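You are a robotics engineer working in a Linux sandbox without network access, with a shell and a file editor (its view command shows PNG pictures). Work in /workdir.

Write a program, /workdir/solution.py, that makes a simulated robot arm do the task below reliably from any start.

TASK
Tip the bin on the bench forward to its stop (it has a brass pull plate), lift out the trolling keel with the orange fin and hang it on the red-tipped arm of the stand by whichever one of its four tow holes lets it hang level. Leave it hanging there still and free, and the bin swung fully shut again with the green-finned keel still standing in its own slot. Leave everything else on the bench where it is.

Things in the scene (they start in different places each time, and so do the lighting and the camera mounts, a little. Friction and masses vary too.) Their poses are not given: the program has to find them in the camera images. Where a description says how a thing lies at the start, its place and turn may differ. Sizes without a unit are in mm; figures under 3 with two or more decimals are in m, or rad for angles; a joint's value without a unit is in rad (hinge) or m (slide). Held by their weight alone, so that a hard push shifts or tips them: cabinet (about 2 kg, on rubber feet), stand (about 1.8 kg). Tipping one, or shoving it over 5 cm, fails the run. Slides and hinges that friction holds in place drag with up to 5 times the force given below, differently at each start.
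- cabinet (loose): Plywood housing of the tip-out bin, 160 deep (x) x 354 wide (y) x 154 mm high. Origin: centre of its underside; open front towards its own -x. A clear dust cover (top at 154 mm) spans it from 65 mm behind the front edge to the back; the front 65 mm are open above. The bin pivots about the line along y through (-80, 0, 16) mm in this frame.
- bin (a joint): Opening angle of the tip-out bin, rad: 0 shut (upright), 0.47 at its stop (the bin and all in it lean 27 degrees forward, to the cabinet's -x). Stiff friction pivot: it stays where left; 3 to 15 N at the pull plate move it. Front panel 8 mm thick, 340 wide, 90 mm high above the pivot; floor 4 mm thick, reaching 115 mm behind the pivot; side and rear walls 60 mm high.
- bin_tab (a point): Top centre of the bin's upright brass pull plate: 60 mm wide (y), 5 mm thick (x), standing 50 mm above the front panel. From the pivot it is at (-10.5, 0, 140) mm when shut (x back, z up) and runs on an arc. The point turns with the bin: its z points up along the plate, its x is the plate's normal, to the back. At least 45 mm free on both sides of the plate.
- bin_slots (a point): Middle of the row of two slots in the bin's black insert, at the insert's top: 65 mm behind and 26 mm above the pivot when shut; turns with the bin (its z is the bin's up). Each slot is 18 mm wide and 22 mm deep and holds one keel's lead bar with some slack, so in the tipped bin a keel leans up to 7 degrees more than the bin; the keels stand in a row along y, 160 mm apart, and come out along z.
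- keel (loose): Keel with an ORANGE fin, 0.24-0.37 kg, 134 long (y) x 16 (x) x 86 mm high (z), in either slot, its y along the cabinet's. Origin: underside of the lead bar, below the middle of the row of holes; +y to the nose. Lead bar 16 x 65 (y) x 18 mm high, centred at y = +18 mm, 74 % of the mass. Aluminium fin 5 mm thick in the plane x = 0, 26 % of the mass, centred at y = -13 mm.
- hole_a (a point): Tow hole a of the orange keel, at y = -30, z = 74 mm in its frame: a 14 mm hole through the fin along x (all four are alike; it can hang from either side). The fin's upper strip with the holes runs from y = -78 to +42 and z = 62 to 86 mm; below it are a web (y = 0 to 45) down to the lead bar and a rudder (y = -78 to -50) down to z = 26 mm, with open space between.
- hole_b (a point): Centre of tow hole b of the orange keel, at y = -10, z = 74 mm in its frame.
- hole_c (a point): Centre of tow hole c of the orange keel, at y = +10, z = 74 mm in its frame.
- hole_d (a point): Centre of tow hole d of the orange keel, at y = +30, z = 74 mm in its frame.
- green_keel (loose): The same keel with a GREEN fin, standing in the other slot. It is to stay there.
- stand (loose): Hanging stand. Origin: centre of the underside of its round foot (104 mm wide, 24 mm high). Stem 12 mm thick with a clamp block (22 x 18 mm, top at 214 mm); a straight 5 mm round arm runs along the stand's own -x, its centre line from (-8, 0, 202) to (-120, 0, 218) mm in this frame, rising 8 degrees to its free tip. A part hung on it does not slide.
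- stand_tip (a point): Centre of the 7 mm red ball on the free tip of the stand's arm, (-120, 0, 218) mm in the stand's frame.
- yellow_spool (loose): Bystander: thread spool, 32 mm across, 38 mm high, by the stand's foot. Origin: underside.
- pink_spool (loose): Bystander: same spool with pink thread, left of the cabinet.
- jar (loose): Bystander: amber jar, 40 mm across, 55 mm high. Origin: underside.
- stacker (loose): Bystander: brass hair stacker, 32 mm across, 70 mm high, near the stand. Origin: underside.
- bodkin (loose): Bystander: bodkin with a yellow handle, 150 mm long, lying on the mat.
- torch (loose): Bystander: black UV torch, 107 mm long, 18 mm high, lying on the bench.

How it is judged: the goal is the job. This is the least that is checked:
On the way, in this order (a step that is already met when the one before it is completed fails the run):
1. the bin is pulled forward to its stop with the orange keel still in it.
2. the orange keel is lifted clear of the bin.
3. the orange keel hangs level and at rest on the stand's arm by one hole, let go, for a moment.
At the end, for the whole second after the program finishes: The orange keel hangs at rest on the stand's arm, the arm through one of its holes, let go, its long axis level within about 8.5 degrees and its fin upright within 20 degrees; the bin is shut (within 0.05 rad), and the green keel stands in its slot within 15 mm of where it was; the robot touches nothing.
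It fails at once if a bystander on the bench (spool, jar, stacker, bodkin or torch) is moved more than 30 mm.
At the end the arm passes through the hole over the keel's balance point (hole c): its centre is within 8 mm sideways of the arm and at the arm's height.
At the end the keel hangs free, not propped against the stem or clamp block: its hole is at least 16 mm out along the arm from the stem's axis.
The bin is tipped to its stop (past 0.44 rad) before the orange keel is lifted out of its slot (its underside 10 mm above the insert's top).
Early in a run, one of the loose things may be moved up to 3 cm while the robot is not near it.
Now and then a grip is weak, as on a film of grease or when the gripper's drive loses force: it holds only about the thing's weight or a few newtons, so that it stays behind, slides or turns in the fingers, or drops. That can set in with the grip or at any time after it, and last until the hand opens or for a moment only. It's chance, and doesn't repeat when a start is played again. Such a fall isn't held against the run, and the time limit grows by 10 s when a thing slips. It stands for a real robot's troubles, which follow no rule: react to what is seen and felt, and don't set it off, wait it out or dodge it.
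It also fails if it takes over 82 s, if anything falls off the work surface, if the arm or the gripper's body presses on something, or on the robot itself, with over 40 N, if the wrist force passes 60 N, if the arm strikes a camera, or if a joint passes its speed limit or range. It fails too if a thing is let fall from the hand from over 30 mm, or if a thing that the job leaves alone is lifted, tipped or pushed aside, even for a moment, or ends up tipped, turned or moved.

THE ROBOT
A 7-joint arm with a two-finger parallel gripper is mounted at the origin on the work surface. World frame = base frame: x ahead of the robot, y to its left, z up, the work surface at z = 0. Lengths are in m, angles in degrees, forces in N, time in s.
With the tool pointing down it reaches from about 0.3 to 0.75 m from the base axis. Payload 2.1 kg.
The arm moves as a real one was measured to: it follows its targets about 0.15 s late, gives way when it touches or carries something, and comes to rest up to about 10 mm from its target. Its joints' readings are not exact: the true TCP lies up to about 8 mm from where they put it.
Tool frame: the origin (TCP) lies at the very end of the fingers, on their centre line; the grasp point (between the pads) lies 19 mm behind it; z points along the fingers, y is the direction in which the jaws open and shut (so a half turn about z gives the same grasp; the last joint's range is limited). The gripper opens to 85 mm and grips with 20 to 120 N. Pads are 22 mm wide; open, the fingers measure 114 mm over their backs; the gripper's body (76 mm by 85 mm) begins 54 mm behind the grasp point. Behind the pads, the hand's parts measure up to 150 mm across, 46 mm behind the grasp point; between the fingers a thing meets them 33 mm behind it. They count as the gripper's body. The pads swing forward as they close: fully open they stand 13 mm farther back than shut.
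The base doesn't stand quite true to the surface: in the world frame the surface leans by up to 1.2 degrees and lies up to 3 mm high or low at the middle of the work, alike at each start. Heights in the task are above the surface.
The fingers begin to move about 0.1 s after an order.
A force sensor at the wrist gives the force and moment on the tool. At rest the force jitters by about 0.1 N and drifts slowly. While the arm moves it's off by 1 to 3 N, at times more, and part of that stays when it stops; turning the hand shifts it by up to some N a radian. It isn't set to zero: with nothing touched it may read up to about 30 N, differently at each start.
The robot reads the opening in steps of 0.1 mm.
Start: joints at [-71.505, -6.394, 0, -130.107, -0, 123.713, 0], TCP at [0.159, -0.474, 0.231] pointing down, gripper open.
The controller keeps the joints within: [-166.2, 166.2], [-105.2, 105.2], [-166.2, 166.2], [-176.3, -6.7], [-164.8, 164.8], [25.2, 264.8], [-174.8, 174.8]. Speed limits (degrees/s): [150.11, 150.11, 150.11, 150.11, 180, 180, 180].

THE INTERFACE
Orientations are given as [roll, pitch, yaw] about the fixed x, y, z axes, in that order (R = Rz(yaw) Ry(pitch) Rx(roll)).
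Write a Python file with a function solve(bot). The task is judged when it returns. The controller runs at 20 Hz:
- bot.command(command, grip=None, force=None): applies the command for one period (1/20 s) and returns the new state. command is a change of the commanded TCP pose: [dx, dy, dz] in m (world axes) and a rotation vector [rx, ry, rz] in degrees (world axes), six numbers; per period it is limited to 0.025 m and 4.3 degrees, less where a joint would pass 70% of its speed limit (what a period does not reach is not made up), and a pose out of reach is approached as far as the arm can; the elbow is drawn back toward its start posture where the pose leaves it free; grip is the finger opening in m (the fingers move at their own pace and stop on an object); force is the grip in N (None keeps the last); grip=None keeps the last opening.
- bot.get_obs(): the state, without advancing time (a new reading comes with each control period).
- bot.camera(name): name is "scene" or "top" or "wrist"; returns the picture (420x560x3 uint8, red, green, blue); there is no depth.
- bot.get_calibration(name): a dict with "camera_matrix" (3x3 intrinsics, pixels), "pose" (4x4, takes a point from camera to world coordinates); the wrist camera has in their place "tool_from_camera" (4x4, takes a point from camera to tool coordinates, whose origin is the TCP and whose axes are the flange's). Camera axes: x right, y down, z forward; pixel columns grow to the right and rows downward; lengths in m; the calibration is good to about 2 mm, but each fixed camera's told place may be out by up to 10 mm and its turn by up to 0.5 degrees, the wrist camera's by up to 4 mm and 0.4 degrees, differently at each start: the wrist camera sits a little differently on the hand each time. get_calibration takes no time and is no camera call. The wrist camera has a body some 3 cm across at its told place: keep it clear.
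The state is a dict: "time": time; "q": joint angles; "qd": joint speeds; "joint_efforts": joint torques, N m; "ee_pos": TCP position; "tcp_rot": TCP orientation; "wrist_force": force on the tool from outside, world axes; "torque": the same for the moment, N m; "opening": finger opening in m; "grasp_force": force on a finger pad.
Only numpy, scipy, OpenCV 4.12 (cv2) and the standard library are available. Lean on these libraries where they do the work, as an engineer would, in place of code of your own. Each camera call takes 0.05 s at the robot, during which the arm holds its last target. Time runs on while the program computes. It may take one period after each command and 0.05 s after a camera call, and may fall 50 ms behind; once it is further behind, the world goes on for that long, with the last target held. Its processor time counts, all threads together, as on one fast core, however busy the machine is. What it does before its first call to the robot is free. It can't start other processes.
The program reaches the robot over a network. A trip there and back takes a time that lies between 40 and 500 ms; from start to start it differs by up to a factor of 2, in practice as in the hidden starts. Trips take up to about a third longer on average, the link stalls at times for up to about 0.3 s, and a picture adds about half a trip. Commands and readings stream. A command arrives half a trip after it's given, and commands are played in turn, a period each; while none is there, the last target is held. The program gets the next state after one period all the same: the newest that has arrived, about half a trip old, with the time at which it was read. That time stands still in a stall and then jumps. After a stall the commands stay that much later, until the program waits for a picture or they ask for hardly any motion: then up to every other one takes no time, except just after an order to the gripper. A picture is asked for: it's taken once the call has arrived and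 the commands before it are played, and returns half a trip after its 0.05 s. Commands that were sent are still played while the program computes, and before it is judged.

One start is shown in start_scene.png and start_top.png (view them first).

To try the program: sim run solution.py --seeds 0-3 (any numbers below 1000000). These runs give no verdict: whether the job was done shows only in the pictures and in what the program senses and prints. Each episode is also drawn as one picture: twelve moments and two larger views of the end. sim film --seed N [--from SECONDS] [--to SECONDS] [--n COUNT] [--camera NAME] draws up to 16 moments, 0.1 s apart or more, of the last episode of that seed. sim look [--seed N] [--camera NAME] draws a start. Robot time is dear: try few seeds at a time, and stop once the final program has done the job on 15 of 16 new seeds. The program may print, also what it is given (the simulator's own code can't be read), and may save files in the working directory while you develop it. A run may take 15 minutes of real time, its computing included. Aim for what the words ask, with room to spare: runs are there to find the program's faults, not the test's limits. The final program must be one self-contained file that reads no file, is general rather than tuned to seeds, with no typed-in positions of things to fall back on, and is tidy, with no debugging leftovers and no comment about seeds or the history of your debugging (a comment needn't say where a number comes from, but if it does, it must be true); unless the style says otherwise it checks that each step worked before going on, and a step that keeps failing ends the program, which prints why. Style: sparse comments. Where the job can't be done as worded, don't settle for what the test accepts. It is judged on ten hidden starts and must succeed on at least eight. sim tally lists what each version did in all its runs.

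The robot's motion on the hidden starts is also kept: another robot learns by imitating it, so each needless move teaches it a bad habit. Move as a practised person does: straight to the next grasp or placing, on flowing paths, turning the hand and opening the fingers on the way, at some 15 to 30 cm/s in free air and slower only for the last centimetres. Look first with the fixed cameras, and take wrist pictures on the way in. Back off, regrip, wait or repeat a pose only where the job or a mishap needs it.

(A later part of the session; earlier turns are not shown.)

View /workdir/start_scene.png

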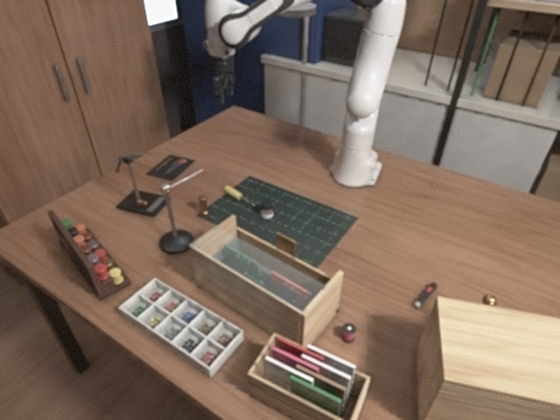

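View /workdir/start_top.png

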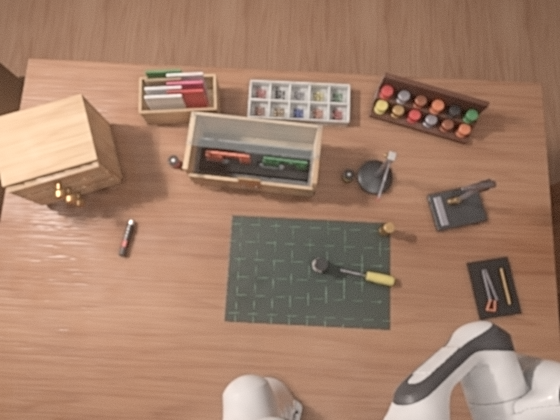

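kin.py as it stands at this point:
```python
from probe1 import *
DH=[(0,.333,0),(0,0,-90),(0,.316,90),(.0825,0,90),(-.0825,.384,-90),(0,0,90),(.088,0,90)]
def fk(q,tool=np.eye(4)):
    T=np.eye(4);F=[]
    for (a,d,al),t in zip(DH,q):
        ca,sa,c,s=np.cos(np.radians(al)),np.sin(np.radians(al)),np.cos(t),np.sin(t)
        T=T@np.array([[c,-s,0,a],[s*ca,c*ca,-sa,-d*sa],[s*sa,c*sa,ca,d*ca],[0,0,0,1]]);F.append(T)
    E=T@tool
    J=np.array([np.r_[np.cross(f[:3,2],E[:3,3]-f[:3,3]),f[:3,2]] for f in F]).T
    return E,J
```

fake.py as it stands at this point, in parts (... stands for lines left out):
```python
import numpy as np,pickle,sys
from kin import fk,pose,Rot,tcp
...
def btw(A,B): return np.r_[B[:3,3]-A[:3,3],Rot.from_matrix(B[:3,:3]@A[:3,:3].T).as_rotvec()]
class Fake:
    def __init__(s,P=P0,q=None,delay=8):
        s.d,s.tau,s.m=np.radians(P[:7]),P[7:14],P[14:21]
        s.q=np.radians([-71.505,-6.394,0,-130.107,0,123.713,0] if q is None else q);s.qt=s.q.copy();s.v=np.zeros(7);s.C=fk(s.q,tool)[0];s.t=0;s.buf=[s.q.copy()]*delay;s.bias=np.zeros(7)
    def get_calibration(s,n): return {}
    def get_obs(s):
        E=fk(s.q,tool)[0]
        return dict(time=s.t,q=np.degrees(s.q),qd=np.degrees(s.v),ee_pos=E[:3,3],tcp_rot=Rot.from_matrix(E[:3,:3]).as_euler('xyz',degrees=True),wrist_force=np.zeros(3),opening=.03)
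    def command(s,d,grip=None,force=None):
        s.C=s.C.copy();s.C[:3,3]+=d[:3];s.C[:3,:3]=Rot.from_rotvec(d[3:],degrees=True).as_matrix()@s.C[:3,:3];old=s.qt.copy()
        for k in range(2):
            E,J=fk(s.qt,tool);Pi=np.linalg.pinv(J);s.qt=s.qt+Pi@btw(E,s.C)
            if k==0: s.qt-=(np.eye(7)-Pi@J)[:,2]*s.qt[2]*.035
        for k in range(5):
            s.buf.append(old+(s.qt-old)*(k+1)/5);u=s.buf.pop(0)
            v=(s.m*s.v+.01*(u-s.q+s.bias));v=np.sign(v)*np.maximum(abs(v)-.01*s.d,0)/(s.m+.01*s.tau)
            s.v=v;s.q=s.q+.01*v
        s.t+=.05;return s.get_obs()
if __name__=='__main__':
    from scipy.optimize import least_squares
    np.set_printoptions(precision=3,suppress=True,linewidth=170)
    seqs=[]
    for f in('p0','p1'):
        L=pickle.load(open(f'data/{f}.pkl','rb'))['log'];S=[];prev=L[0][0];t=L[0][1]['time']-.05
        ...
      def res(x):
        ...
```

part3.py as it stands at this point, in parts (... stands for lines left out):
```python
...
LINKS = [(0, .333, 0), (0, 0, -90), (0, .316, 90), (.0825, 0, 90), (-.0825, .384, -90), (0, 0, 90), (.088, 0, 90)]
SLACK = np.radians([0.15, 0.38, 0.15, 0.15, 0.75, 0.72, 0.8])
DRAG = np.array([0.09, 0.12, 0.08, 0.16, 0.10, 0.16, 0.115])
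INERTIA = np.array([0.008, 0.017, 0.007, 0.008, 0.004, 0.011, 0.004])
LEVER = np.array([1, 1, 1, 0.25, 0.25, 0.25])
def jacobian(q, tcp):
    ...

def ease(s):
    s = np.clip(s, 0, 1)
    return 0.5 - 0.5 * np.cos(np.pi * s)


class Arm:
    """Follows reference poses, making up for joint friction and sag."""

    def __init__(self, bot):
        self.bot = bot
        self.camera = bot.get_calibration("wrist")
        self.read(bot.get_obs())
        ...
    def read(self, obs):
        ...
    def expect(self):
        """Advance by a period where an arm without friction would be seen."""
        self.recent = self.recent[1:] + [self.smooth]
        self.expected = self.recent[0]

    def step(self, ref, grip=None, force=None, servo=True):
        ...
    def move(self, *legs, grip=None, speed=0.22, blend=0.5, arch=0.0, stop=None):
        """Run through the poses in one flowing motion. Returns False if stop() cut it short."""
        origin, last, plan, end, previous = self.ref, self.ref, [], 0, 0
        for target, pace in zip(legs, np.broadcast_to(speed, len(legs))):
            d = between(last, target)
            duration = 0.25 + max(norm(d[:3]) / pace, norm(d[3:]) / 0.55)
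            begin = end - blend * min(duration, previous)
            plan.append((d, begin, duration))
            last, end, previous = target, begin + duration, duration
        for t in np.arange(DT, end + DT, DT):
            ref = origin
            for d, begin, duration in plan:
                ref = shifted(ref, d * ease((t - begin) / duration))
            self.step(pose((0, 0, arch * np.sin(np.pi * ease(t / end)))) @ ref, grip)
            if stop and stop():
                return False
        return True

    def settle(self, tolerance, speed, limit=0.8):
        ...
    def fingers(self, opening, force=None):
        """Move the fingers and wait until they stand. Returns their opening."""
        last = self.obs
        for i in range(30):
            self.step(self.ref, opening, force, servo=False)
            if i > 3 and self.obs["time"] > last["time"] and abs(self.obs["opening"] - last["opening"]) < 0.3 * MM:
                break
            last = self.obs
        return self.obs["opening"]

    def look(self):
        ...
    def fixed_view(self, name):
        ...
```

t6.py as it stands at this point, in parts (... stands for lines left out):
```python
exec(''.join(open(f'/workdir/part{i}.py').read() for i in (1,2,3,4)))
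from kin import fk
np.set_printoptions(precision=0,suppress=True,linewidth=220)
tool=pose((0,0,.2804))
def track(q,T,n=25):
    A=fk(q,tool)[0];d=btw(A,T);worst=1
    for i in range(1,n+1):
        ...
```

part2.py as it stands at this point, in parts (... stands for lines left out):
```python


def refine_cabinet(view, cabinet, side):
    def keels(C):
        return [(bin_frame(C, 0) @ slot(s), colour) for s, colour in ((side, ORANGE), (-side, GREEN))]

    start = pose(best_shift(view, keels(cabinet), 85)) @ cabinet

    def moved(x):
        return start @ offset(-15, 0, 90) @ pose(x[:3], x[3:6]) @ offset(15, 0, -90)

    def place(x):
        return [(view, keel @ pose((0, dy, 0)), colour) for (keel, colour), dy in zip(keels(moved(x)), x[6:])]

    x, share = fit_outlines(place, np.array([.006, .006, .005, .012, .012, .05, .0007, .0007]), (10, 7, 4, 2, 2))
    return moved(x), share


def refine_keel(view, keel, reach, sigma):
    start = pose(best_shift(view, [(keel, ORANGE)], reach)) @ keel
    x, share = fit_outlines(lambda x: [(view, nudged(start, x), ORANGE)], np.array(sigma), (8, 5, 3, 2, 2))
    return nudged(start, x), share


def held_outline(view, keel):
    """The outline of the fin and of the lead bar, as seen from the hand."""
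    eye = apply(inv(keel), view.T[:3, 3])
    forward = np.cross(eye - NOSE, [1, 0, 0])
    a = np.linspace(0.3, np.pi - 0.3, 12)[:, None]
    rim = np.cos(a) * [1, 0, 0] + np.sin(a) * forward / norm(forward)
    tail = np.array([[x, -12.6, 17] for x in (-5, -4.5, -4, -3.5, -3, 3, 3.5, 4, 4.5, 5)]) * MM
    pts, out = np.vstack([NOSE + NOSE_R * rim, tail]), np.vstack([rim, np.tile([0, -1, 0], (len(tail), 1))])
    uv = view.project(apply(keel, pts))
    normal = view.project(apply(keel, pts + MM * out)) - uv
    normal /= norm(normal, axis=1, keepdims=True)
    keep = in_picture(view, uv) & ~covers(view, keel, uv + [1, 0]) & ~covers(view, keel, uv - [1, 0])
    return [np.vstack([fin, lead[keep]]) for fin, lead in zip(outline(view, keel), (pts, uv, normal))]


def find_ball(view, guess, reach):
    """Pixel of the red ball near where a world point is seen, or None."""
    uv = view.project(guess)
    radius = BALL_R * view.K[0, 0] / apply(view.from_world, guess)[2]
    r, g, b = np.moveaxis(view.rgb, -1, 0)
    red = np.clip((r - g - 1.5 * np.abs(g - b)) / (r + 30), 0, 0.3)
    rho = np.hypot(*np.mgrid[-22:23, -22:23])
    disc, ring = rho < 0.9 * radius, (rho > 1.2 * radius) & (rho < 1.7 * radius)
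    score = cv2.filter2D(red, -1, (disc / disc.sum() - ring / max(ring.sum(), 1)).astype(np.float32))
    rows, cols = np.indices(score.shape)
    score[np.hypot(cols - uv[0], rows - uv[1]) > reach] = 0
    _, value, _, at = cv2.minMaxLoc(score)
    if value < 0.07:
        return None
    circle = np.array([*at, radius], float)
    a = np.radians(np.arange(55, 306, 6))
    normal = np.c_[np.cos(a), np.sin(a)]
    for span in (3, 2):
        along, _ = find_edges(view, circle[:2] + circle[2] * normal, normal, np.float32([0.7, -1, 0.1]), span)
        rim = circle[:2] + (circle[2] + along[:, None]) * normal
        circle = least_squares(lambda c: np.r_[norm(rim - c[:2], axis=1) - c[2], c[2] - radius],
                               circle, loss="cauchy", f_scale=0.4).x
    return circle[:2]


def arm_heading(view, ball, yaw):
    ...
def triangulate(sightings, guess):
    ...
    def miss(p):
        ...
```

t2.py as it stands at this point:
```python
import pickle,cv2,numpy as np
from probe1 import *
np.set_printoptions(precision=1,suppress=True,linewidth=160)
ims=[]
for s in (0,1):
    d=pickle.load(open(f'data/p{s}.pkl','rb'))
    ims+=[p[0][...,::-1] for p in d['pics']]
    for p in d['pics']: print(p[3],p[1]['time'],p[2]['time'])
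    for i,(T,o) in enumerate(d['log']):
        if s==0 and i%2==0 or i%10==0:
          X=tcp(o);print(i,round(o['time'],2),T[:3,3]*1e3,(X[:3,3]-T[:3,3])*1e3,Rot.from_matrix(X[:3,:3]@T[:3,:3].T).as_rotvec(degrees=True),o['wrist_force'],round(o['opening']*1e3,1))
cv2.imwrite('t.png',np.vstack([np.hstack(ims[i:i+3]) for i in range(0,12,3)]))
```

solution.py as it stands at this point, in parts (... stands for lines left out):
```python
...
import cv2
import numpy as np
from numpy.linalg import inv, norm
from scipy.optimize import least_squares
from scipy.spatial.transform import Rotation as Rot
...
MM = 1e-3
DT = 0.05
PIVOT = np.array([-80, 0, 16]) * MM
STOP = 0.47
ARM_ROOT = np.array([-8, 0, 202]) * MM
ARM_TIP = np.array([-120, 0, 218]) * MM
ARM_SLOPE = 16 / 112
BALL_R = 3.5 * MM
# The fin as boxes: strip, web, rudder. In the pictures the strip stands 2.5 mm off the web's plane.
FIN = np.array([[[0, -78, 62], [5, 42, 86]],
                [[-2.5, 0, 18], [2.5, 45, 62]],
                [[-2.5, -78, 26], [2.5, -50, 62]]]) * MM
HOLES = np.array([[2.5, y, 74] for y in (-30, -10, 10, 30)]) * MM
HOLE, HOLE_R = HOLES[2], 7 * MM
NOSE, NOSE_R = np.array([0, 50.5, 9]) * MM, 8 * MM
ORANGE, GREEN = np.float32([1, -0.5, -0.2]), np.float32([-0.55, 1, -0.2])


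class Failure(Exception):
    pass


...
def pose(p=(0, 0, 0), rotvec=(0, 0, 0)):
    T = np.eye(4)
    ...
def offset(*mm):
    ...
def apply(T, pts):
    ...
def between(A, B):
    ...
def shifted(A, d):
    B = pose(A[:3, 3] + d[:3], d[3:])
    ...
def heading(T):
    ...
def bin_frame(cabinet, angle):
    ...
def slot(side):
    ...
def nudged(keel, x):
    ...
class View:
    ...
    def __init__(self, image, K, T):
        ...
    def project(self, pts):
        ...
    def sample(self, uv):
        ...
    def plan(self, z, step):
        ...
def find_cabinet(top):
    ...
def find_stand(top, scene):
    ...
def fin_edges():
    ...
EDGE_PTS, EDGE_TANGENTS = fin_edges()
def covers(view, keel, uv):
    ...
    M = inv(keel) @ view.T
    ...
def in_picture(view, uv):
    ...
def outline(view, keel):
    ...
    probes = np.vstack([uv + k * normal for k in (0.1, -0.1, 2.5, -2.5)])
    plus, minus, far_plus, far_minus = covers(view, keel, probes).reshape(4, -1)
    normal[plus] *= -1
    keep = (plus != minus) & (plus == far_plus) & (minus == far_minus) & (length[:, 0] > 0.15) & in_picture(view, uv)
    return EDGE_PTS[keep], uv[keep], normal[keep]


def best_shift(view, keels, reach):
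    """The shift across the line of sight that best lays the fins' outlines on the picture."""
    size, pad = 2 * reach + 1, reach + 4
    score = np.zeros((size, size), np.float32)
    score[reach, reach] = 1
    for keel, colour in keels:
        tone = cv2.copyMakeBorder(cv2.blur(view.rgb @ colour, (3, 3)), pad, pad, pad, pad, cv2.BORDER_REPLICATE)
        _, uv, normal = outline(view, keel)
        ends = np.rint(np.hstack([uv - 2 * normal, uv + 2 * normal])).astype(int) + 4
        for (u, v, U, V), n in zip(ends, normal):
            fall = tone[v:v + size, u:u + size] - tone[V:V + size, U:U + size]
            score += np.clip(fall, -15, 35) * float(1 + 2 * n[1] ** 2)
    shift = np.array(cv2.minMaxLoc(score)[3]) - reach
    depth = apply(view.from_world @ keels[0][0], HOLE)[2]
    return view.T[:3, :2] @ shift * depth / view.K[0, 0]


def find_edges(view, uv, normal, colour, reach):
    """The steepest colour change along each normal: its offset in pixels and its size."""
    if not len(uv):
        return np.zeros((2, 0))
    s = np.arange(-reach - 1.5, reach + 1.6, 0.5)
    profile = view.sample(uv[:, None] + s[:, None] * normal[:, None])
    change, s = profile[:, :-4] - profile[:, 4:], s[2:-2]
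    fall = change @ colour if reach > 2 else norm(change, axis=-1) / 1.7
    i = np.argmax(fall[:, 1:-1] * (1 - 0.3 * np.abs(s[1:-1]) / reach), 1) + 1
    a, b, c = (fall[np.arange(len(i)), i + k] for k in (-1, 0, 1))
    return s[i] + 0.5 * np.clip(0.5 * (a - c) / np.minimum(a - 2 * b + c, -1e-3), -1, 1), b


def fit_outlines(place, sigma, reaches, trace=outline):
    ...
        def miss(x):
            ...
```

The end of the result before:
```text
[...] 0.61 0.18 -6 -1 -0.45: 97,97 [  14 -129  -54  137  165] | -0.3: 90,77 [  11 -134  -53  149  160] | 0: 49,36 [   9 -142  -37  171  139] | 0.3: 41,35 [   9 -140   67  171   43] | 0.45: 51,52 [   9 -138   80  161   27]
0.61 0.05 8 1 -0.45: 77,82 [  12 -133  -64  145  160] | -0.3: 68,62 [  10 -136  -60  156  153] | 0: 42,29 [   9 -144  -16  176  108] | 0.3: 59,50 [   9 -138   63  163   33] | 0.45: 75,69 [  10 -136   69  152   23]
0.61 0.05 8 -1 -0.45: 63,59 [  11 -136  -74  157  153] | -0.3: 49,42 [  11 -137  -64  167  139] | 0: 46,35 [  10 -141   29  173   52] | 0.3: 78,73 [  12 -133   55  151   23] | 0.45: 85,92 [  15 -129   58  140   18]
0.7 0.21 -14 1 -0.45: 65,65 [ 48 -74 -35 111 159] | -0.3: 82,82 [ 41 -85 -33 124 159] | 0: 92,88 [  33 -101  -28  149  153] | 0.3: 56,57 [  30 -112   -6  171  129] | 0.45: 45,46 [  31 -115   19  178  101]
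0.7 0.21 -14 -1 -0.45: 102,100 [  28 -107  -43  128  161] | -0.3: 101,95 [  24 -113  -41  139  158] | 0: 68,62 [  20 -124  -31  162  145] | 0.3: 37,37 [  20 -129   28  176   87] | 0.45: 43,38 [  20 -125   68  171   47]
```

```bash
cd /workdir; cat > fake.py <<'E'
import numpy as np,pickle,sys,cv2
from kin import pose,Rot,tcp,DH
A0=[np.array([[1,0,0,a],[0,np.cos(np.radians(al)),-np.sin(np.radians(al)),-d*np.sin(np.radians(al))],[0,np.sin(np.radians(al)),np.cos(np.radians(al)),d*np.cos(np.radians(al))],[0,0,0,1]]) for a,d,al in DH]
MASS=np.array([2.9,2.9,2.2,2.6,2.3,1.8,1.8]);COM=np.array([[0,.02,-.07,1],[0,-.09,.02,1],[.04,.02,-.03,1],[-.046,.063,-.008,1],[0,.04,-.1,1],[.06,-.04,-.01,1],[0,0,.13,1]])
def frames(q):
    T=np.eye(4);F=np.empty((7,4,4));c,s=np.cos(q),np.sin(q)
    for i in range(7):
        T=T@A0[i]@np.array([[c[i],-s[i],0,0],[s[i],c[i],0,0],[0,0,1,0],[0,0,0,1]]);F[i]=T
    return F
def jac(F,L):
    E=F[6].copy();E[:3,3]+=L*E[:3,2];z=F[:,:3,2]
    return E,np.vstack([np.cross(z,E[:3,3]-F[:,:3,3]).T,z.T])
TRI=np.tril(np.ones((7,7)))[:,:,None]
def mass(F):
    z=F[:,:3,2];c=np.einsum('ijk,ik->ij',F,COM)[:,:3];Jv=np.cross(z[None],c[:,None]-F[None,:,:3,3])*TRI;Jw=z[None]*TRI
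    return np.einsum('l,lia,lja->ij',MASS,Jv,Jv)+np.einsum('l,lia,lja->ij',np.array([.02,.02,.015,.015,.03,.005,.004]),Jw,Jw)
P0=np.r_[[1.1,1.1,1.1,1.1,.76,.44,.25],[40,30,50,25,35,25,10],[4,6,5,5,3,2,1],[750,15,37,2],[.15,.07,.04,.035,.107]]
def btw(A,B): return np.r_[B[:3,3]-A[:3,3],cv2.Rodrigues(B[:3,:3]@A[:3,:3].T)[0].ravel()]
LIM=np.radians([150,150,150,150,180,180,180])*.7*.05
class Fake:
    def __init__(s,P=P0,q=None):
        s.F,s.Kq,s.Dq=P[:7],P[7:14],P[14:21];s.Kx=np.repeat(P[21:23],3);s.Dx=np.repeat(P[23:25],3);s.arm=np.repeat(P[25:27],[4,3]);s.delay,s.null,s.L=P[27:30]
        s.q=np.radians([-71.505,-6.394,0,-130.107,0,123.713,0] if q is None else q);s.qt=s.q.copy();s.v=np.zeros(7);s.C=jac(frames(s.q),.2804)[0];s.t=0;s.buf=[s.q.copy()]*30;s.load=0;s.fr=np.zeros(7);s.lost=0
    def get_calibration(s,n): return {}
    def get_obs(s):
        E=jac(frames(s.q),.2804)[0]
        return dict(time=s.t,q=np.degrees(s.q),qd=np.degrees(s.v),ee_pos=E[:3,3],tcp_rot=Rot.from_matrix(E[:3,:3]).as_euler('xyz',degrees=True),wrist_force=np.zeros(3),opening=.03)
    def command(s,d,grip=None,force=None):
        s.C=s.C.copy();s.C[:3,3]+=d[:3];s.C[:3,:3]=cv2.Rodrigues(np.radians(d[3:]))[0]@s.C[:3,:3];old=s.qt.copy()
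        for k in range(2):
            E,J=jac(frames(s.qt),.2804);Pi=J.T@np.linalg.inv(J@J.T+1e-6*np.eye(6));s.qt=s.qt+Pi@btw(E,s.C)
            if k==0: s.qt-=(np.eye(7)-Pi@J)[:,2]*s.qt[2]*s.null
        m=np.max(abs(s.qt-old)/LIM)
        if m>1: s.qt=old+(s.qt-old)/m;s.C=jac(frames(s.qt),.2804)[0];s.lost+=1
        F=frames(s.q);J=jac(F,s.L)[1];K=np.diag(s.Kq)+(J.T*s.Kx)@J;D=np.diag(s.Dq)+(J.T*s.Dx)@J;M=mass(F)+np.diag(s.arm);h=.0125
        A=M+h*D;Ai=np.linalg.inv(A);ext=-s.load*jac(F,.3)[1][2]
        for k in range(4):
            s.buf=s.buf[1:]+[old+(s.qt-old)*(k+1)/4];n=s.delay/h;i=int(n);u=s.buf[-1-i]*(1-n+i)+s.buf[-2-i]*(n-i)
            v=Ai@(M@s.v+h*(K@(u-s.q)+ext+s.fr))
            for it in range(3):
                for j in range(7):
                    new=min(max(s.fr[j]-v[j]/(h*Ai[j,j]),-s.F[j]),s.F[j]);v+=Ai[:,j]*(h*(new-s.fr[j]));s.fr[j]=new
            s.v=v;s.q=s.q+h*v
        s.t+=.05;return s.get_obs()
seqs=[]
def load():
    for f in('p0','p1'):
        L=pickle.load(open(f'data/{f}.pkl','rb'))['log'];S=[];prev=L[0][0];t=L[0][1]['time']-.05
        for T,o in L[:178 if f=='p0' else 280]:
            for _ in range(int(round((o['time']-t)/.05))-1): S.append((np.zeros(6),None))
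            d=btw(prev,T);d[3:]=np.degrees(d[3:]);S.append((d,o));prev=T;t=o['time']
        seqs.append(S)
def res(a):
    x,i=a;b=Fake(P0*np.exp(x));r=[]
    for d,o in seqs[i]:
        a=b.command(d)
        if o: r.append(btw(tcp(a),tcp(o))*[1e3,1e3,1e3,250,250,250])
    return np.r_[np.ravel(r),x*3]
if __name__=='__main__':
    from scipy.optimize import least_squares
    from multiprocessing import Pool
    np.set_printoptions(precision=3,suppress=True,linewidth=170);load();n=len(P0)
    with Pool(4) as p:
     for i in(0,1):
      def J(x): R=p.map(res,[(x,i)]+[(x+.02*e,i) for e in np.eye(n)]);return (np.array(R[1:])-R[0]).T/.02
      r=least_squares(lambda x:res((x,i)),np.zeros(n),max_nfev=14,loss='soft_l1',jac=J)
      print(np.std(res((np.zeros(n),i))),np.std(r.fun),np.median(abs(r.fun)));P=P0*np.exp(r.x);print(P[:21].reshape(3,7),P[21:]);np.save(f'P{i}.npy',P)
E
export OMP_NUM_THREADS=1 OPENBLAS_NUM_THREADS=1; time python3 fake.py
```

```text
4.921407454341162 0.8694081166314636 0.3393991180738465
[[  0.392   1.607   0.838   1.051   1.33    0.643   0.423]
 [ 77.784  40.927 145.303  51.966  56.415  15.288   9.266]
 [  5.994   5.194   9.434   7.14    5.361   1.258   1.424]] [449.388  18.863  34.527   2.887   0.114   0.084   0.097   0.033   0.103]
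5.606284833920639 1.0504215775209866 0.5365341300562174
[[ 0.672  1.411  0.968  0.939  0.628  0.493  0.364]
 [38.448 30.447 53.979 46.949 28.382 15.25  11.223]
 [ 7.733  7.119  5.505  9.436  5.088  1.82   1.342]] [523.738   9.343  33.331   1.775   0.15    0.064   0.111   0.037   0.094]

real	0m42.118s
user	2m17.626s
sys	0m0.317s
```

```bash
cd /workdir; cat > fit2.py <<'E'
import fake
from fake import *
from scipy.optimize import least_squares
from multiprocessing import Pool
np.set_printoptions(precision=3,suppress=True,linewidth=170);load()
for f,T in(('r0',5.2),('r2',4.6)):
    L=pickle.load(open(f'data/{f}.pkl','rb'))['log'];S=[];t=L[0][2]['time']-.05
    for d,g,o in L:
        if o['time']>T:break
        for _ in range(int(round((o['time']-t)/.05))-1): S.append((np.zeros(6),None))
        S.append((d,o));t=o['time']
    seqs.append(S)
G=[0,1,0,2]
def r1(a):
    x,i=a;y=x[:30].copy();y[:7]+=x[30+7*G[i]:37+7*G[i]];y[27]+=x[51+G[i]];return res((y,i))[:-30]
def R(X,p):
    o=p.map(r1,[(x,i) for x in X for i in range(4)]);return [np.r_[np.concatenate(o[4*k:4*k+4]),x[:30]*2,x[30:]*10] for k,x in enumerate(X)]
with Pool(4) as p:
    n=54;x0=np.r_[np.log(np.sqrt(np.load('P0.npy')*np.load('P1.npy'))/P0),np.zeros(24)]
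    def J(x): o=R([x]+[x+.02*e for e in np.eye(n)],p);return (np.array(o[1:])-o[0]).T/.02
    r=least_squares(lambda x:R([x],p)[0],x0,max_nfev=14,loss='soft_l1',jac=J)
print(np.std(r.fun),np.median(abs(r.fun)));P=P0*np.exp(r.x[:30]);print(P[:21].reshape(3,7),P[21:]);print(np.exp(r.x[30:51]).reshape(3,7),np.exp(r.x[51:]));np.save('P.npy',P)
E
export OMP_NUM_THREADS=1 OPENBLAS_NUM_THREADS=1; time python3 fit2.py
```

```text
1.0623459135160847 0.503153774994853
[[ 1.265  1.764  0.724  1.151  1.08   0.683  0.483]
 [98.121 50.057 86.849 58.356 45.325 18.363 12.638]
 [17.026 10.044 14.979 11.598  6.693  2.155  1.734]] [565.927  14.689  28.907   2.61    0.519   0.091   0.09    0.035   0.106]
[[0.824 1.041 1.015 1.018 0.998 0.952 0.981]
 [1.057 1.076 1.065 1.053 1.029 0.963 0.963]
 [1.053 0.873 0.871 0.935 0.987 1.236 1.104]] [0.989 1.175 0.934]

real	1m34.693s
user	5m43.576s
sys	0m0.318s
```

```bash
cd /workdir; cat > part3.py <<'E'
# ---------------------------------------------------------------- motion

# The arm's modified DH parameters (a, d, alpha), and its impedance and friction as fitted to logged motion.
LINKS = [(0, .333, 0), (0, 0, -90), (0, .316, 90), (.0825, 0, 90), (-.0825, .384, -90), (0, 0, 90), (.088, 0, 90)]
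JOINT_STIFFNESS, FLANGE_STIFFNESS = np.diag([98, 50, 87, 58, 45, 18, 13]), np.repeat([566, 15], 3)
JOINT_DAMPING, FLANGE_DAMPING = np.diag([17, 10, 15, 11.6, 6.7, 2.2, 1.7]), np.repeat([29, 2.6], 3)
FRICTION = np.array([1.2, 1.75, 0.72, 1.15, 1.08, 0.68, 0.48])
FLANGE = (0, 0, -0.174)
LEVER = np.array([1, 1, 1, 0.25, 0.25, 0.25])
PAR = dict(s=.9, k=600, g=.14, gr=.07, p=.016, a=.33, n=3, d=1, t0=.13, f=.3)


def joint_axes(q):
    T, frames = np.eye(4), []
    for (a, d, alpha), angle in zip(LINKS, np.radians(q)):
        T = T @ pose((a, 0, 0), (np.radians(alpha), 0, 0)) @ pose((0, 0, d), (0, 0, angle))
        frames.append(T)
    return np.array(frames)[:, :3, 2], np.array(frames)[:, :3, 3]


def ease(s):
    return 0.5 - 0.5 * np.cos(np.pi * np.clip(s, 0, 1))


class Arm:
    """Follows reference poses, making up for joint friction and sag."""

    def __init__(self, bot):
        self.bot = bot
        self.camera = bot.get_calibration("wrist")
        self.read(bot.get_obs())
        self.ref = self.sent = self.expected = self.tcp
        self.recent = [self.ref] * PAR['n']
        self.friction, self.trim, self.flow = np.zeros(7), np.zeros(6), np.zeros(6)

    def read(self, obs):
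        self.obs = obs
        self.tcp = pose(obs["ee_pos"], Rot.from_euler("xyz", obs["tcp_rot"], degrees=True).as_rotvec())
        self.force = np.array(obs["wrist_force"])
        axes, origins = joint_axes(obs["q"])
        self.J, self.J_flange = (np.vstack([np.cross(axes, p - origins).T, axes.T])
                                 for p in apply(self.tcp, [(0, 0, 0), FLANGE]))
        self.velocity = self.J @ np.radians(obs["qd"])

    def expect(self):
        """Advance by a period where an arm without friction would be seen."""
        self.recent = self.recent[1:] + [self.ref]
        self.expected = shifted(self.expected, PAR['a'] * between(self.expected, self.recent[0]))

    def step(self, ref, grip=None, force=None, servo=True):
        J, Jf = self.J, self.J_flange
        K, D = JOINT_STIFFNESS + (Jf.T * FLANGE_STIFFNESS) @ Jf, JOINT_DAMPING + (Jf.T * FLANGE_DAMPING) @ Jf
        to_joints = J.T @ inv(J @ J.T + 1e-4 * np.eye(6))
        self.flow += 0.5 * (between(self.ref, ref) - self.flow)
        elbow_drift = -0.035 * np.radians(self.obs["q"][2]) * (np.eye(7) - to_joints @ J)[2]
        turn = to_joints @ self.flow + elbow_drift
        self.friction += PAR['k'] * turn * FRICTION
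        if servo:
            pace = max(norm(LEVER * between(self.expected, ref)), 0.2 * norm(LEVER * self.velocity))
            error = between(self.tcp, self.expected) / (1 + (pace / PAR['p']) ** 2)
            self.trim += np.repeat([PAR['g'], PAR['gr']], 3) * error
            self.trim = np.clip(self.trim * LEVER, -0.03, 0.03) / LEVER
            self.friction += PAR['f'] * K @ to_joints @ error * (np.abs(self.obs["qd"]) < 0.7)
        self.friction = np.clip(self.friction, -PAR['s']*FRICTION, PAR['s']*FRICTION)
        lead = J @ np.linalg.solve(K, self.friction + PAR['d']* D @ turn / DT) - PAR['d']*PAR['t0'] * self.flow / DT
        self.ref = ref
        d = between(self.sent, shifted(ref, lead + self.trim))
        d /= max(1, norm(d[:3]) / 0.024, norm(d[3:]) / 0.07, np.abs(to_joints @ d).max() / 0.085)
        self.sent = shifted(self.sent, d)
        self.read(self.bot.command(np.r_[d[:3], np.degrees(d[3:])], grip=grip, force=force))
        self.expect()

    def move(self, *legs, grip=None, speed=0.22, blend=0.5, arch=0.0, stop=None):
        """Run through the poses in one flowing motion. Returns False if stop() cut it short."""
        origin, last, plan, end, previous = self.ref, self.ref, [], 0, 0
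        for target, pace, overlap in zip(legs, np.broadcast_to(speed, len(legs)), np.broadcast_to(blend, len(legs))):
            d = between(last, target)
            duration = 0.3 + max(norm(d[:3]) / pace, norm(d[3:]) / 0.5)
            begin = end - overlap * min(duration, previous)
            plan.append((d, begin, duration))
            last, end, previous = target, begin + duration, duration
        for t in np.arange(DT, end + DT, DT):
            ref = origin
            for d, begin, duration in plan:
                ref = shifted(ref, d * ease((t - begin) / duration))
            self.step(pose((0, 0, arch * np.sin(np.pi * ease(t / end)))) @ ref, grip)
            if stop and stop():
                return False
        return True

    def settle(self, tolerance, speed, limit=0.8):
        for _ in range(int(limit / DT)):
            if norm(between(self.tcp, self.ref)[:3]) < tolerance and norm(LEVER * self.velocity) < speed:
                break
            self.step(self.ref)

    def fingers(self, opening, force=None):
        """Move the fingers and wait until they stand. Returns their opening."""
        last = self.obs
        for i in range(30):
            self.step(self.ref, opening, force, servo=False)
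            if i > 1 and self.obs["time"] > last["time"] and abs(self.obs["opening"] - last["opening"]) < 0.3 * MM:
                break
            last = self.obs
        return self.obs["opening"]

    def look(self):
        image = self.bot.camera("wrist")
        self.read(self.bot.get_obs())
        self.expect()
        self.expect()
        taken_at = shifted(self.tcp, -DT * self.velocity)
        return View(image, self.camera["camera_matrix"], taken_at @ self.camera["tool_from_camera"])

    def fixed_view(self, name):
        calibration = self.bot.get_calibration(name)
        return View(self.bot.camera(name), calibration["camera_matrix"], calibration["pose"])


E
cat > tune.py <<'E'
exec(open('part1.py').read()+open('part3.py').read())
from fake import Fake
from multiprocessing import Pool
np.set_printoptions(precision=1,suppress=True,linewidth=170)
HAND = np.array([[0, -1, 0, 0], [-1, 0, 0, 0], [0, 0, -1, 0], [0, 0, 0, 1.0]])
PM=np.load('P.npy')
def trial(a):
    par,seed=a;PAR.update(par);rng=np.random.default_rng(seed)
    b=Fake(PM*np.exp(rng.normal(0,1,30)*np.r_[[.2]*7,[.12]*20,.15,0,0]));arm=Arm(b)
    x=rng.uniform(.54,.7);C=pose((x,rng.uniform(.03,.2),0),(0,0,rng.uniform(-.2,.2)));S=pose((x-.14,rng.uniform(-.38,-.2),.218),(0,0,rng.uniform(-.3,.2)))
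    out=[];side=rng.choice([-1,1]);dev=[]
    def go(*l,tol=.01,v=.02,**k):
        arm.move(*l,stop=lambda:dev.append(norm(between(arm.tcp,arm.expected)[:3])),**k);t=b.t;arm.settle(tol,v)
        out.append([norm(between(arm.tcp,arm.ref)[:3])*1e3,b.t-t])
    def pic():
        for i in range(2):arm.read(b.command(np.zeros(6)));arm.expect()
    B=bin_frame(C,0);H=lambda F,*p:F@offset(*p)@pose(rotvec=(0,-.12,0))@HAND
    go(H(B,-15,0,215),speed=.25);pic();go(H(B,-10,0,165),H(B,-10,0,120),speed=(.22,.13));go(H(B,-55,0,100),speed=.05)
    K=bin_frame(C,STOP)@slot(side)@pose(rotvec=(0,.06,0))@offset(0,-13,75)
    rel=np.arctan2(K[1,3],K[0,3])-heading(C);roll=-np.sign(rel)*max(0,np.interp(norm(K[:2,3]),(.56,.7),(.36,.2))-.39*abs(np.sin(rel)))
    R=pose(rotvec=(roll,0,0))@offset(0,0,-13)@HAND
    go(H(B,-60,side*25,140),K@offset(-10,0,65)@R);pic();go(K@R,speed=.12,tol=.003,v=.015)
    b.load=3;G=lambda x,y,z:S@offset(x,y,z-x/7)@offset(0,-23,0)@R
    go(K@offset(0,0,60)@R,C@offset(-85,side*80,255)@R,G(-75,90,30),G(-72,0,8),speed=(.12,.22,.25,.2),blend=(0,.6,.35,.6),v=.015);pic()
    S=S@offset(*rng.normal(0,1,3)*[4,6,3]);go(G(-26,0,0),speed=.12,v=.015);pic()
    old=S;S=S@offset(*rng.normal(0,1,3)*[1.5,1.5,2.5]);t=b.t
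    def where():
        p=apply(inv(S)@arm.tcp@inv(R),[0,.023,0])*1e3;return p[0],np.hypot(p[1],p[2]+p[0]/7)
    rest=between(G(-26,0,0),arm.ref);x=-26;rate=0;e=[]
    while x<32 and b.t-t<6:
        at,err=where();rest*=.7
        goal=np.interp(err-max(0,-10-x)*.25,(1.2,2.5),(PAR.get('v',30),0)) if x<-4 else 45
        rate+=np.clip(goal-rate,-12,6);x+=rate*DT;arm.step(shifted(G(x,0,0),rest));e.append(where())
    e=np.array(e);m=(e[:,0]>-6)&(e[:,0]<5)
    return np.array(out),e[m,1].max() if m.any() else 5,e[e[:,0]>-6,1].max() if m.any() else 5,b.t-t,max(dev)*1e3,b.lost
def ev(p,par,N=16):
    R=p.map(trial,[(par,s) for s in range(N)]);o=np.array([r[0] for r in R]);m=np.array([r[1:] for r in R])
    cost=np.sqrt((m[:,0]**2).mean())+.3*m[:,0].max()+.3*m[:,1].mean()+.5*m[:,2].mean()+.05*m[:,3].mean()+.3*np.sqrt((o[:,:5,0]**2).mean())+3*o[...,1].mean()
    return cost,f"{cost:.2f} err {np.sqrt((o[...,0]**2).mean(0))} wait {o[...,1].mean(0)*10} ins {m.mean(0)} {m.max(0)}"
if __name__=='__main__':
  base=dict(PAR,v=30)
  import sys
  base.update(eval(sys.argv[1]))
  with Pool(4) as p:
    for ch in eval(sys.argv[2]): print(ch,ev(p,{**base,**ch})[1])
E
export OMP_NUM_THREADS=1 OPENBLAS_NUM_THREADS=1; time python3 tune.py "{}" "[{},{'s':0},{'s':.7},{'k':200},{'k':1500},{'g':.08},{'g':.2},{'gr':.02},{'gr':.14},{'p':.008},{'p':.03},{'a':.27},{'a':.45},{'d':0},{'d':.5},{'t0':.08},{'f':0},{'f':.7}]"
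```

```text
{} 4.80 err [2.5 3.4 1.3 4.2 5.6 4.5 3.2] wait [1.8 1.8 0.7 2.4 7.9 3.6 2.8] ins [ 0.7  0.7  2.  11.2  0. ] [ 1.1  1.1  2.3 14.8  0. ]
{'s': 0} 5.73 err [4.2 2.1 1.7 3.6 3.5 4.2 4.1] wait [1.9 1.8 0.9 4.7 7.  6.2 2.5] ins [ 0.9  1.1  2.  15.4  0. ] [ 1.9  3.3  2.6 20.8  0. ]
{'s': 0.7} 5.00 err [2.5 3.  1.3 4.1 5.  4.2 3.3] wait [1.8 1.8 0.7 2.5 7.4 3.4 2.5] ins [ 0.7  0.8  2.  11.3  0. ] [ 1.7  1.7  2.2 15.3  0. ]
{'k': 200} 4.82 err [2.5 3.4 1.4 4.3 5.1 4.3 3.1] wait [1.7 1.8 0.7 3.  7.1 3.8 2.8] ins [ 0.7  0.7  1.9 12.1  0. ] [ 1.1  1.1  2.3 15.5  0. ]
{'k': 1500} 4.82 err [2.5 3.4 1.4 4.1 5.5 4.4 3.2] wait [1.8 1.8 0.7 2.7 7.7 3.5 2.9] ins [ 0.7  0.7  1.9 11.3  0. ] [ 1.1  1.1  2.3 14.8  0. ]
{'g': 0.08} 4.81 err [2.6 3.1 1.6 3.9 4.4 4.4 3. ] wait [1.8 1.8 0.8 2.2 5.7 3.1 2.5] ins [ 0.7  0.8  1.9 11.8  0. ] [ 1.6  1.6  2.2 15.9  0. ]
{'g': 0.2} 6.21 err [2.6 3.7 1.8 4.5 7.2 4.9 3.5] wait [1.7 1.8 0.5 3.2 8.  4.3 3.3] ins [ 1.3  1.3  2.2 12.   0. ] [ 1.8  1.8  2.8 15.3  0. ]
{'gr': 0.02} 4.77 err [2.5 3.4 1.3 4.4 5.3 4.4 3.1] wait [1.7 1.8 0.7 2.3 7.7 3.6 2.8] ins [ 0.7  0.7  1.9 11.2  0. ] [ 1.1  1.1  2.3 14.8  0. ]
{'gr': 0.14} 4.89 err [2.6 3.4 1.3 4.1 5.7 4.4 3.2] wait [1.8 1.8 0.7 2.4 8.  3.6 2.8] ins [ 0.7  0.7  2.  11.3  0. ] [ 1.2  1.2  2.2 14.8  0. ]
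{'p': 0.008} 4.60 err [2.6 2.9 2.  3.9 4.4 4.8 2.7] wait [1.8 1.8 0.8 2.2 4.8 2.7 2.5] ins [ 0.7  0.7  1.9 12.   0. ] [ 1.4  1.4  2.1 16.8  0. ]
{'p': 0.03} 5.40 err [3.  4.2 1.8 4.9 6.3 5.3 4.7] wait [1.7 1.7 0.5 3.1 8.  4.5 3.3] ins [ 0.8  0.8  2.1 11.5  0. ] [ 1.4  1.4  2.6 13.4  0. ]
{'a': 0.27} 4.85 err [2.6 3.  2.5 4.2 5.1 5.3 2.8] wait [1.7 1.8 0.6 2.2 5.6 3.5 2.8] ins [ 0.7  0.7  1.9 13.9  0. ] [ 1.2  1.2  2.1 19.   0. ]
{'a': 0.45} 5.78 err [6.4 5.1 1.8 4.5 6.3 4.7 4.8] wait [1.8 1.8 0.7 2.9 8.  4.1 3. ] ins [ 0.8  0.8  2.1 16.3  0. ] [ 1.2  1.2  2.6 25.6  0. ]
{'d': 0} 5.42 err [3.  3.4 2.6 3.8 4.  5.8 3.2] wait [2.2 1.9 0.3 3.1 6.8 5.3 3.5] ins [ 0.9  0.9  2.  17.4  0. ] [ 1.2  1.2  2.3 24.4  0. ]
{'d': 0.5} 4.84 err [2.1 3.1 2.  3.7 4.6 4.7 3.3] wait [1.8 1.7 0.4 2.8 7.  5.1 3.1] ins [ 0.7  0.7  2.  13.   0. ] [ 1.1  1.1  2.3 18.5  0. ]
{'t0': 0.08} 5.28 err [3.1 3.4 2.8 4.5 5.3 5.9 3.2] wait [1.2 1.2 0.2 1.8 7.4 5.  2.2] ins [ 0.7  0.8  2.  18.3  0. ] [ 1.3  1.3  2.3 25.2  0. ]
{'f': 0} 4.77 err [2.5 3.4 1.4 4.2 3.9 3.6 3.2] wait [1.8 1.8 0.7 2.4 7.3 3.8 2.7] ins [ 0.7  0.7  2.  12.5  0. ] [ 1.1  1.1  2.3 15.3  0. ]
{'f': 0.7} 4.80 err [2.5 3.4 1.3 4.2 5.7 4.9 3.3] wait [1.8 1.8 0.7 2.9 7.8 3.7 2.7] ins [ 0.7  0.7  1.9 11.1  0. ] [ 1.1  1.1  2.3 14.8  0. ]

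real	0m30.929s
user	1m58.802s
sys	0m0.152s
```

```bash
cd /workdir; cat > opt.py <<'E'
from tune import *
rng=np.random.default_rng(0);best=dict(PAR,v=30,p=.008,f=.001,g=.12,gr=.04,k=400)
with Pool(4) as p:
    c,s=ev(p,best,20);print(s)
    for i in range(130):
        t=dict(best)
        for k in rng.choice(['s','k','g','gr','p','a','d','t0'],3,replace=False): t[k]=round(t[k]*np.exp(rng.normal(0,.1 if k in('a','t0','s','d') else .3)),4)
        t['s']=min(t['s'],1)
        c2,s=ev(p,t,20)
        if c2<c: c,best=c2,t;last=s
    print(best,last)
E
export OMP_NUM_THREADS=1 OPENBLAS_NUM_THREADS=1; time python3 opt.py
```

```text
4.76 err [2.5 2.8 2.2 3.8 2.7 4.  2.3] wait [1.7 1.8 0.8 2.2 4.7 3.  2.5] ins [ 0.8  0.8  1.9 12.4  0. ] [ 1.8  1.8  2.1 17.1  0. ]
{'s': np.float64(0.9554), 'k': np.float64(552.6424), 'g': np.float64(0.1849), 'gr': np.float64(0.0305), 'p': np.float64(0.006), 'a': np.float64(0.2936), 'n': 3, 'd': np.float64(1.0388), 't0': np.float64(0.1318), 'f': 0.001, 'v': 30} 4.40 err [2.4 3.1 3.1 3.9 2.9 3.9 2.4] wait [1.7 1.8 0.8 2.3 3.8 2.9 2.5] ins [ 0.7  0.7  1.9 12.5  0. ] [ 1.1  1.1  2.1 17.2  0. ]

real	4m53.043s
user	16m22.695s
sys	0m0.301s
```

```bash
cd /workdir; python3 - <<'E'
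import re
s=open('part3.py').read()
s='\n'.join(l for l in s.split('\n') if not l.startswith('PAR') and "PAR['f']" not in l)
for k,v in {"PAR['s']*":"0.9 * ","PAR['k']":"500","PAR['gr']":"0.035","PAR['g']":"0.17","PAR['p']":"0.007","PAR['a']":"0.3","PAR['n']":"3","PAR['d']* ":"","PAR['d']*":"","PAR['t0']":"0.13"}.items(): s=s.replace(k,v)
open('part3.py','w').write(s)
E
cat > lib.py <<'E'
exec(''.join(open(f'/workdir/part{i}.py').read() for i in (1,2,3,4)))
import pickle
np.set_printoptions(precision=2,suppress=True,linewidth=200)
def tcp(o): return pose(o['ee_pos'],Rot.from_euler('xyz',o['tcp_rot'],degrees=True).as_rotvec())
def V(p): return View(p[1],p[3]['camera_matrix'],p[3]['pose'] if 'pose' in p[3] else tcp(p[2])@p[3]['tool_from_camera'])
def pics(s): return pickle.load(open(f'/workdir/data/r{s}.pkl','rb'))['pics']
def draw(v,k,f=4,w=90,h=280,tr=outline):
    im=cv2.resize(v.rgb.astype('u1')[...,::-1],None,fx=f,fy=f,interpolation=cv2.INTER_CUBIC);uv=tr(v,k)[1]
    for p in uv: cv2.circle(im,tuple(((p+.5)*f-.5).round().astype(int)),1,(255,255,0),-1)
    x,y=np.clip((uv.min(0)+uv.max(0))/2-[w/2,h/2],0,[560-w,420-h]).astype(int);return im[y*f:(y+h)*f,x*f:(x+w)*f]
E
cat > t9.py <<'E'
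from lib import *
P=pics(2);C=pose([.5671,.0314,.0047],np.radians([-.5,-2.4,-10.2]))@offset(-4,0,0);K=bin_frame(C,STOP)@slot(-1);ims=[]
for i in(3,4):
    v=V(P[i]);s=pose(best_shift(v,[(K,ORANGE)],40))@K;ims.append(draw(v,s))
    k,sh=refine_keel(v,K,40,[.005,.005,.005,.02,.08,.025]);print(six(inv(K)@k),sh);ims.append(draw(v,k))
cv2.imwrite('t.png',np.hstack(ims))
E
python3 t9.py
```

View /workdir/t.png

```text
[ 5.4  0.7 -3.  -0.3 -6.1 -0.6] 0.576100108313613
[-13.1   3.4  -3.9   0.    6.1  -0.3] 0.6043621720937077
```

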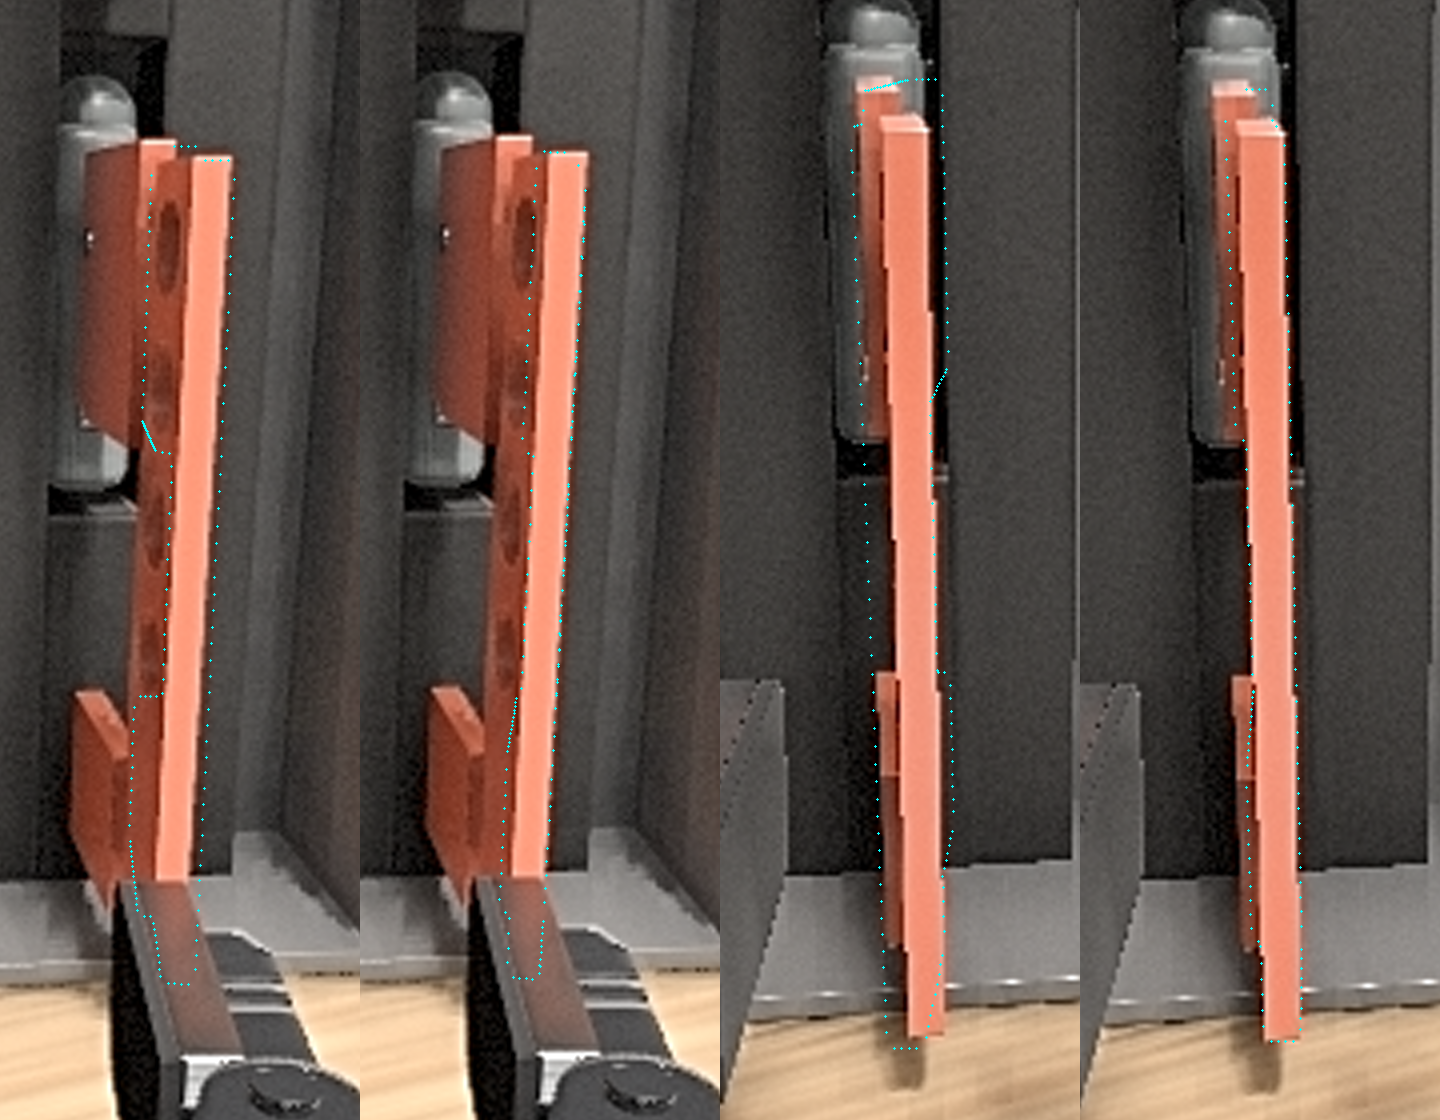

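```bash
cd /workdir; python3 - <<'E'
s=open('part1.py').read()
s=s.replace("np.float32([1, -0.5, -0.2]), np.float32([-0.55, 1, -0.2])","np.float32([1, -1.6, 0.6]), np.float32([-0.7, 1, -0.3])")
s=s.replace("def best_shift(","def tone(rgb, colour):\n    \"\"\"How much of a colour there is, capped so that lit and shaded faces count alike.\"\"\"\n    return np.clip(rgb @ colour, 0, 70)\n\n\ndef best_shift(")
s=s.replace("tone = cv2.copyMakeBorder(cv2.blur(view.rgb @ colour, (3, 3)), pad,","level = cv2.copyMakeBorder(cv2.blur(tone(view.rgb, colour), (3, 3)), pad,").replace("tone[v:v + size, u:u + size] - tone[V:V","level[v:v + size, u:u + size] - level[V:V")
s=s.replace('''    change, s = profile[:, :-4] - profile[:, 4:], s[2:-2]
    fall = change @ colour if reach > 2 else norm(change, axis=-1) / 1.7
''','''    if reach > 2:
        fall = tone(profile[:, :-4], colour) - tone(profile[:, 4:], colour)
    else:
        fall = norm(profile[:, :-4] - profile[:, 4:], axis=-1) / 1.7
    s = s[2:-2]
''')
open('part1.py','w').write(s)
s=open('part2.py').read()
a=s.index("def refine_cabinet");b=s.index("def held_outline")
s=s[:a]+'''def refine_cabinet(view, cabinet, side):
    """The cabinet's pose from both fins, each with a little play in its slot."""
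    def keels(C, play=np.zeros(4)):
        return [(bin_frame(C, 0) @ slot(s) @ pose((0, dy, 0), (0, lean, 0)), colour)
                for s, colour, dy, lean in zip((side, -side), (ORANGE, GREEN), play[:2], play[2:])]

    start = pose(best_shift(view, keels(cabinet), 85)) @ cabinet

    def moved(x):
        return start @ offset(-15, 0, 60) @ pose(x[:3], x[3:6]) @ offset(15, 0, -60)

    x, share = fit_outlines(lambda x: [(view, *keel) for keel in keels(moved(x), x[6:])],
                            np.array([.006, .006, .005, .008, .004, .05, .001, .001, .02, .02]), (10, 7, 4, 2, 2))
    return moved(x), share


def refine_keel(view, guesses, reach, sigma, trace=outline):
    """The best fit of the orange keel from any of the guesses, and the share of its outline found."""
    fits = []
    for guess in guesses:
        start = pose(best_shift(view, [(guess, ORANGE)], reach)) @ guess
        x, share = fit_outlines(lambda x: [(view, nudged(start, x), ORANGE)], np.array(sigma), (6, 3, 2, 2), trace)
        fits.append((nudged(start, x), share))
    return max(fits, key=lambda fit: fit[1])


'''+s[b:]
s=s.replace("np.float32([0.7, -1, 0.1])","np.float32([0.5, -1, 0.5])")
open('part2.py','w').write(s)
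E
cat > t9.py <<'E'
from lib import *
import time
ims=[]
for s in(0,2):
  P=pics(s);C0,side=find_cabinet(V(P[0]));C,sh=refine_cabinet(V(P[2]),C0,side);print('cab',six(C),sh)
  K=bin_frame(C,STOP)@slot(side)
  for i in(3,4):
    v=V(P[i])
    for l in(-.12,-.06,0,.06):
        t=time.time();k,sh=refine_keel(v,[K@pose(rotvec=(0,l,0))],45,[.005,.005,.005,.015,.05,.025]);print(l,six(inv(K@pose(HOLE))@k@pose(HOLE)),round(sh,2),round(time.time()-t,3))
    ims.append(draw(v,k))
for s in (0,1):
    d=pickle.load(open(f'data/p{s}.pkl','rb'));c=d['cal']
    for j in (2,3,4):
        p=d['pics'][j];v=View(p[0],c['camera_matrix'],tcp(p[2])@c['tool_from_camera'])
        for e in([0,0,0],[30,0,0],[-20,25,0]):
            C,sh=refine_cabinet(v,d['C']@offset(*e),d['side']);print(s,j,six(C),round(sh,2))
cv2.imwrite('t.png',np.hstack(ims))
E
python3 t9.py
```

```text
cab [614.4 177.2   7.3  -0.3  -0.1  -6.3] 0.7330873390495892
-0.12 [-8.1  5.8  4.7  0.6  0.5  0.2] 0.74 0.012
-0.06 [-8.   5.8  4.5  0.6  0.5  0.1] 0.75 0.011
0 [-7.9  5.8  4.2  0.5  0.5  0.1] 0.67 0.012
0.06 [-7.9  5.8  3.9  0.4  0.5  0.1] 0.68 0.012
-0.12 [-4.2  4.   4.1  0.1  0.2 -0.1] 0.8 0.012
-0.06 [-4.2  4.   4.1  0.1  0.2 -0. ] 0.77 0.012
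0 [-4.2  4.   4.1  0.1  0.2 -0. ] 0.77 0.012
0.06 [-4.2  0.7 -1.  -0.5  1.9  0. ] 0.66 0.012
cab [566.   31.4   4.2  -0.3  -0.2 -10.4] 0.6915902054052652
-0.12 [-11.5   0.5   6.4  -0.3  -3.6  -0.6] 0.41 0.011
-0.06 [-11.1   2.7   3.5  -0.6  -3.4  -0.7] 0.45 0.012
0 [-13.    3.    1.6   0.5   7.   -0.4] 0.83 0.012
0.06 [-13.    3.    1.4   0.5   7.   -0.4] 0.84 0.012
-0.12 [-13.7   4.   -3.5  -1.2   0.6   0.5] 0.66 0.011
-0.06 [-12.8   4.5   7.   -1.4   0.6   0.3] 0.75 0.012
0 [-13.7   4.   -3.6  -1.    0.7   0.5] 0.7 0.012
0.06 [-12.4   2.6  -5.   -0.3   3.7  -0.1] 0.64 0.012
0 2 [616.4 179.2   7.7  -0.1  -0.1  -6.4] 0.71
0 2 [616.4 179.2   7.6  -0.1  -0.1  -6.4] 0.71
0 2 [616.4 179.2   8.   -0.1  -0.1  -6.4] 0.71
0 3 [615.  177.7   7.8  -0.3  -0.1  -6.4] 0.73
0 3 [615.  177.8   7.8  -0.3  -0.1  -6.4] 0.71
0 3 [615.  177.8   8.   -0.3  -0.1  -6.4] 0.71
0 4 [615.5 179.7   6.9  -0.1  -0.1  -6.2] 0.67
0 4 [615.5 179.7   7.   -0.1  -0.1  -6.2] 0.68
0 4 [615.4 179.8   7.3  -0.2  -0.1  -6.2] 0.68
1 2 [602.6 106.3   6.9  -0.7  -0.2  12.4] 0.72
1 2 [602.6 106.3   7.   -0.7  -0.2  12.4] 0.71
1 2 [602.6 106.3   7.2  -0.7  -0.2  12.4] 0.72
1 3 [601.7 104.3   7.4  -0.7  -0.2  12.3] 0.74
1 3 [601.7 104.3   7.2  -0.7  -0.2  12.3] 0.73
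1 3 [601.6 104.3   7.7  -0.7  -0.2  12.3] 0.73
1 4 [601.5 106.4   8.3  -1.2  -0.3  12.2] 0.71
1 4 [601.5 106.4   8.4  -1.2  -0.3  12.3] 0.7
1 4 [601.4 106.5   8.7  -1.2  -0.3  12.3] 0.7
```

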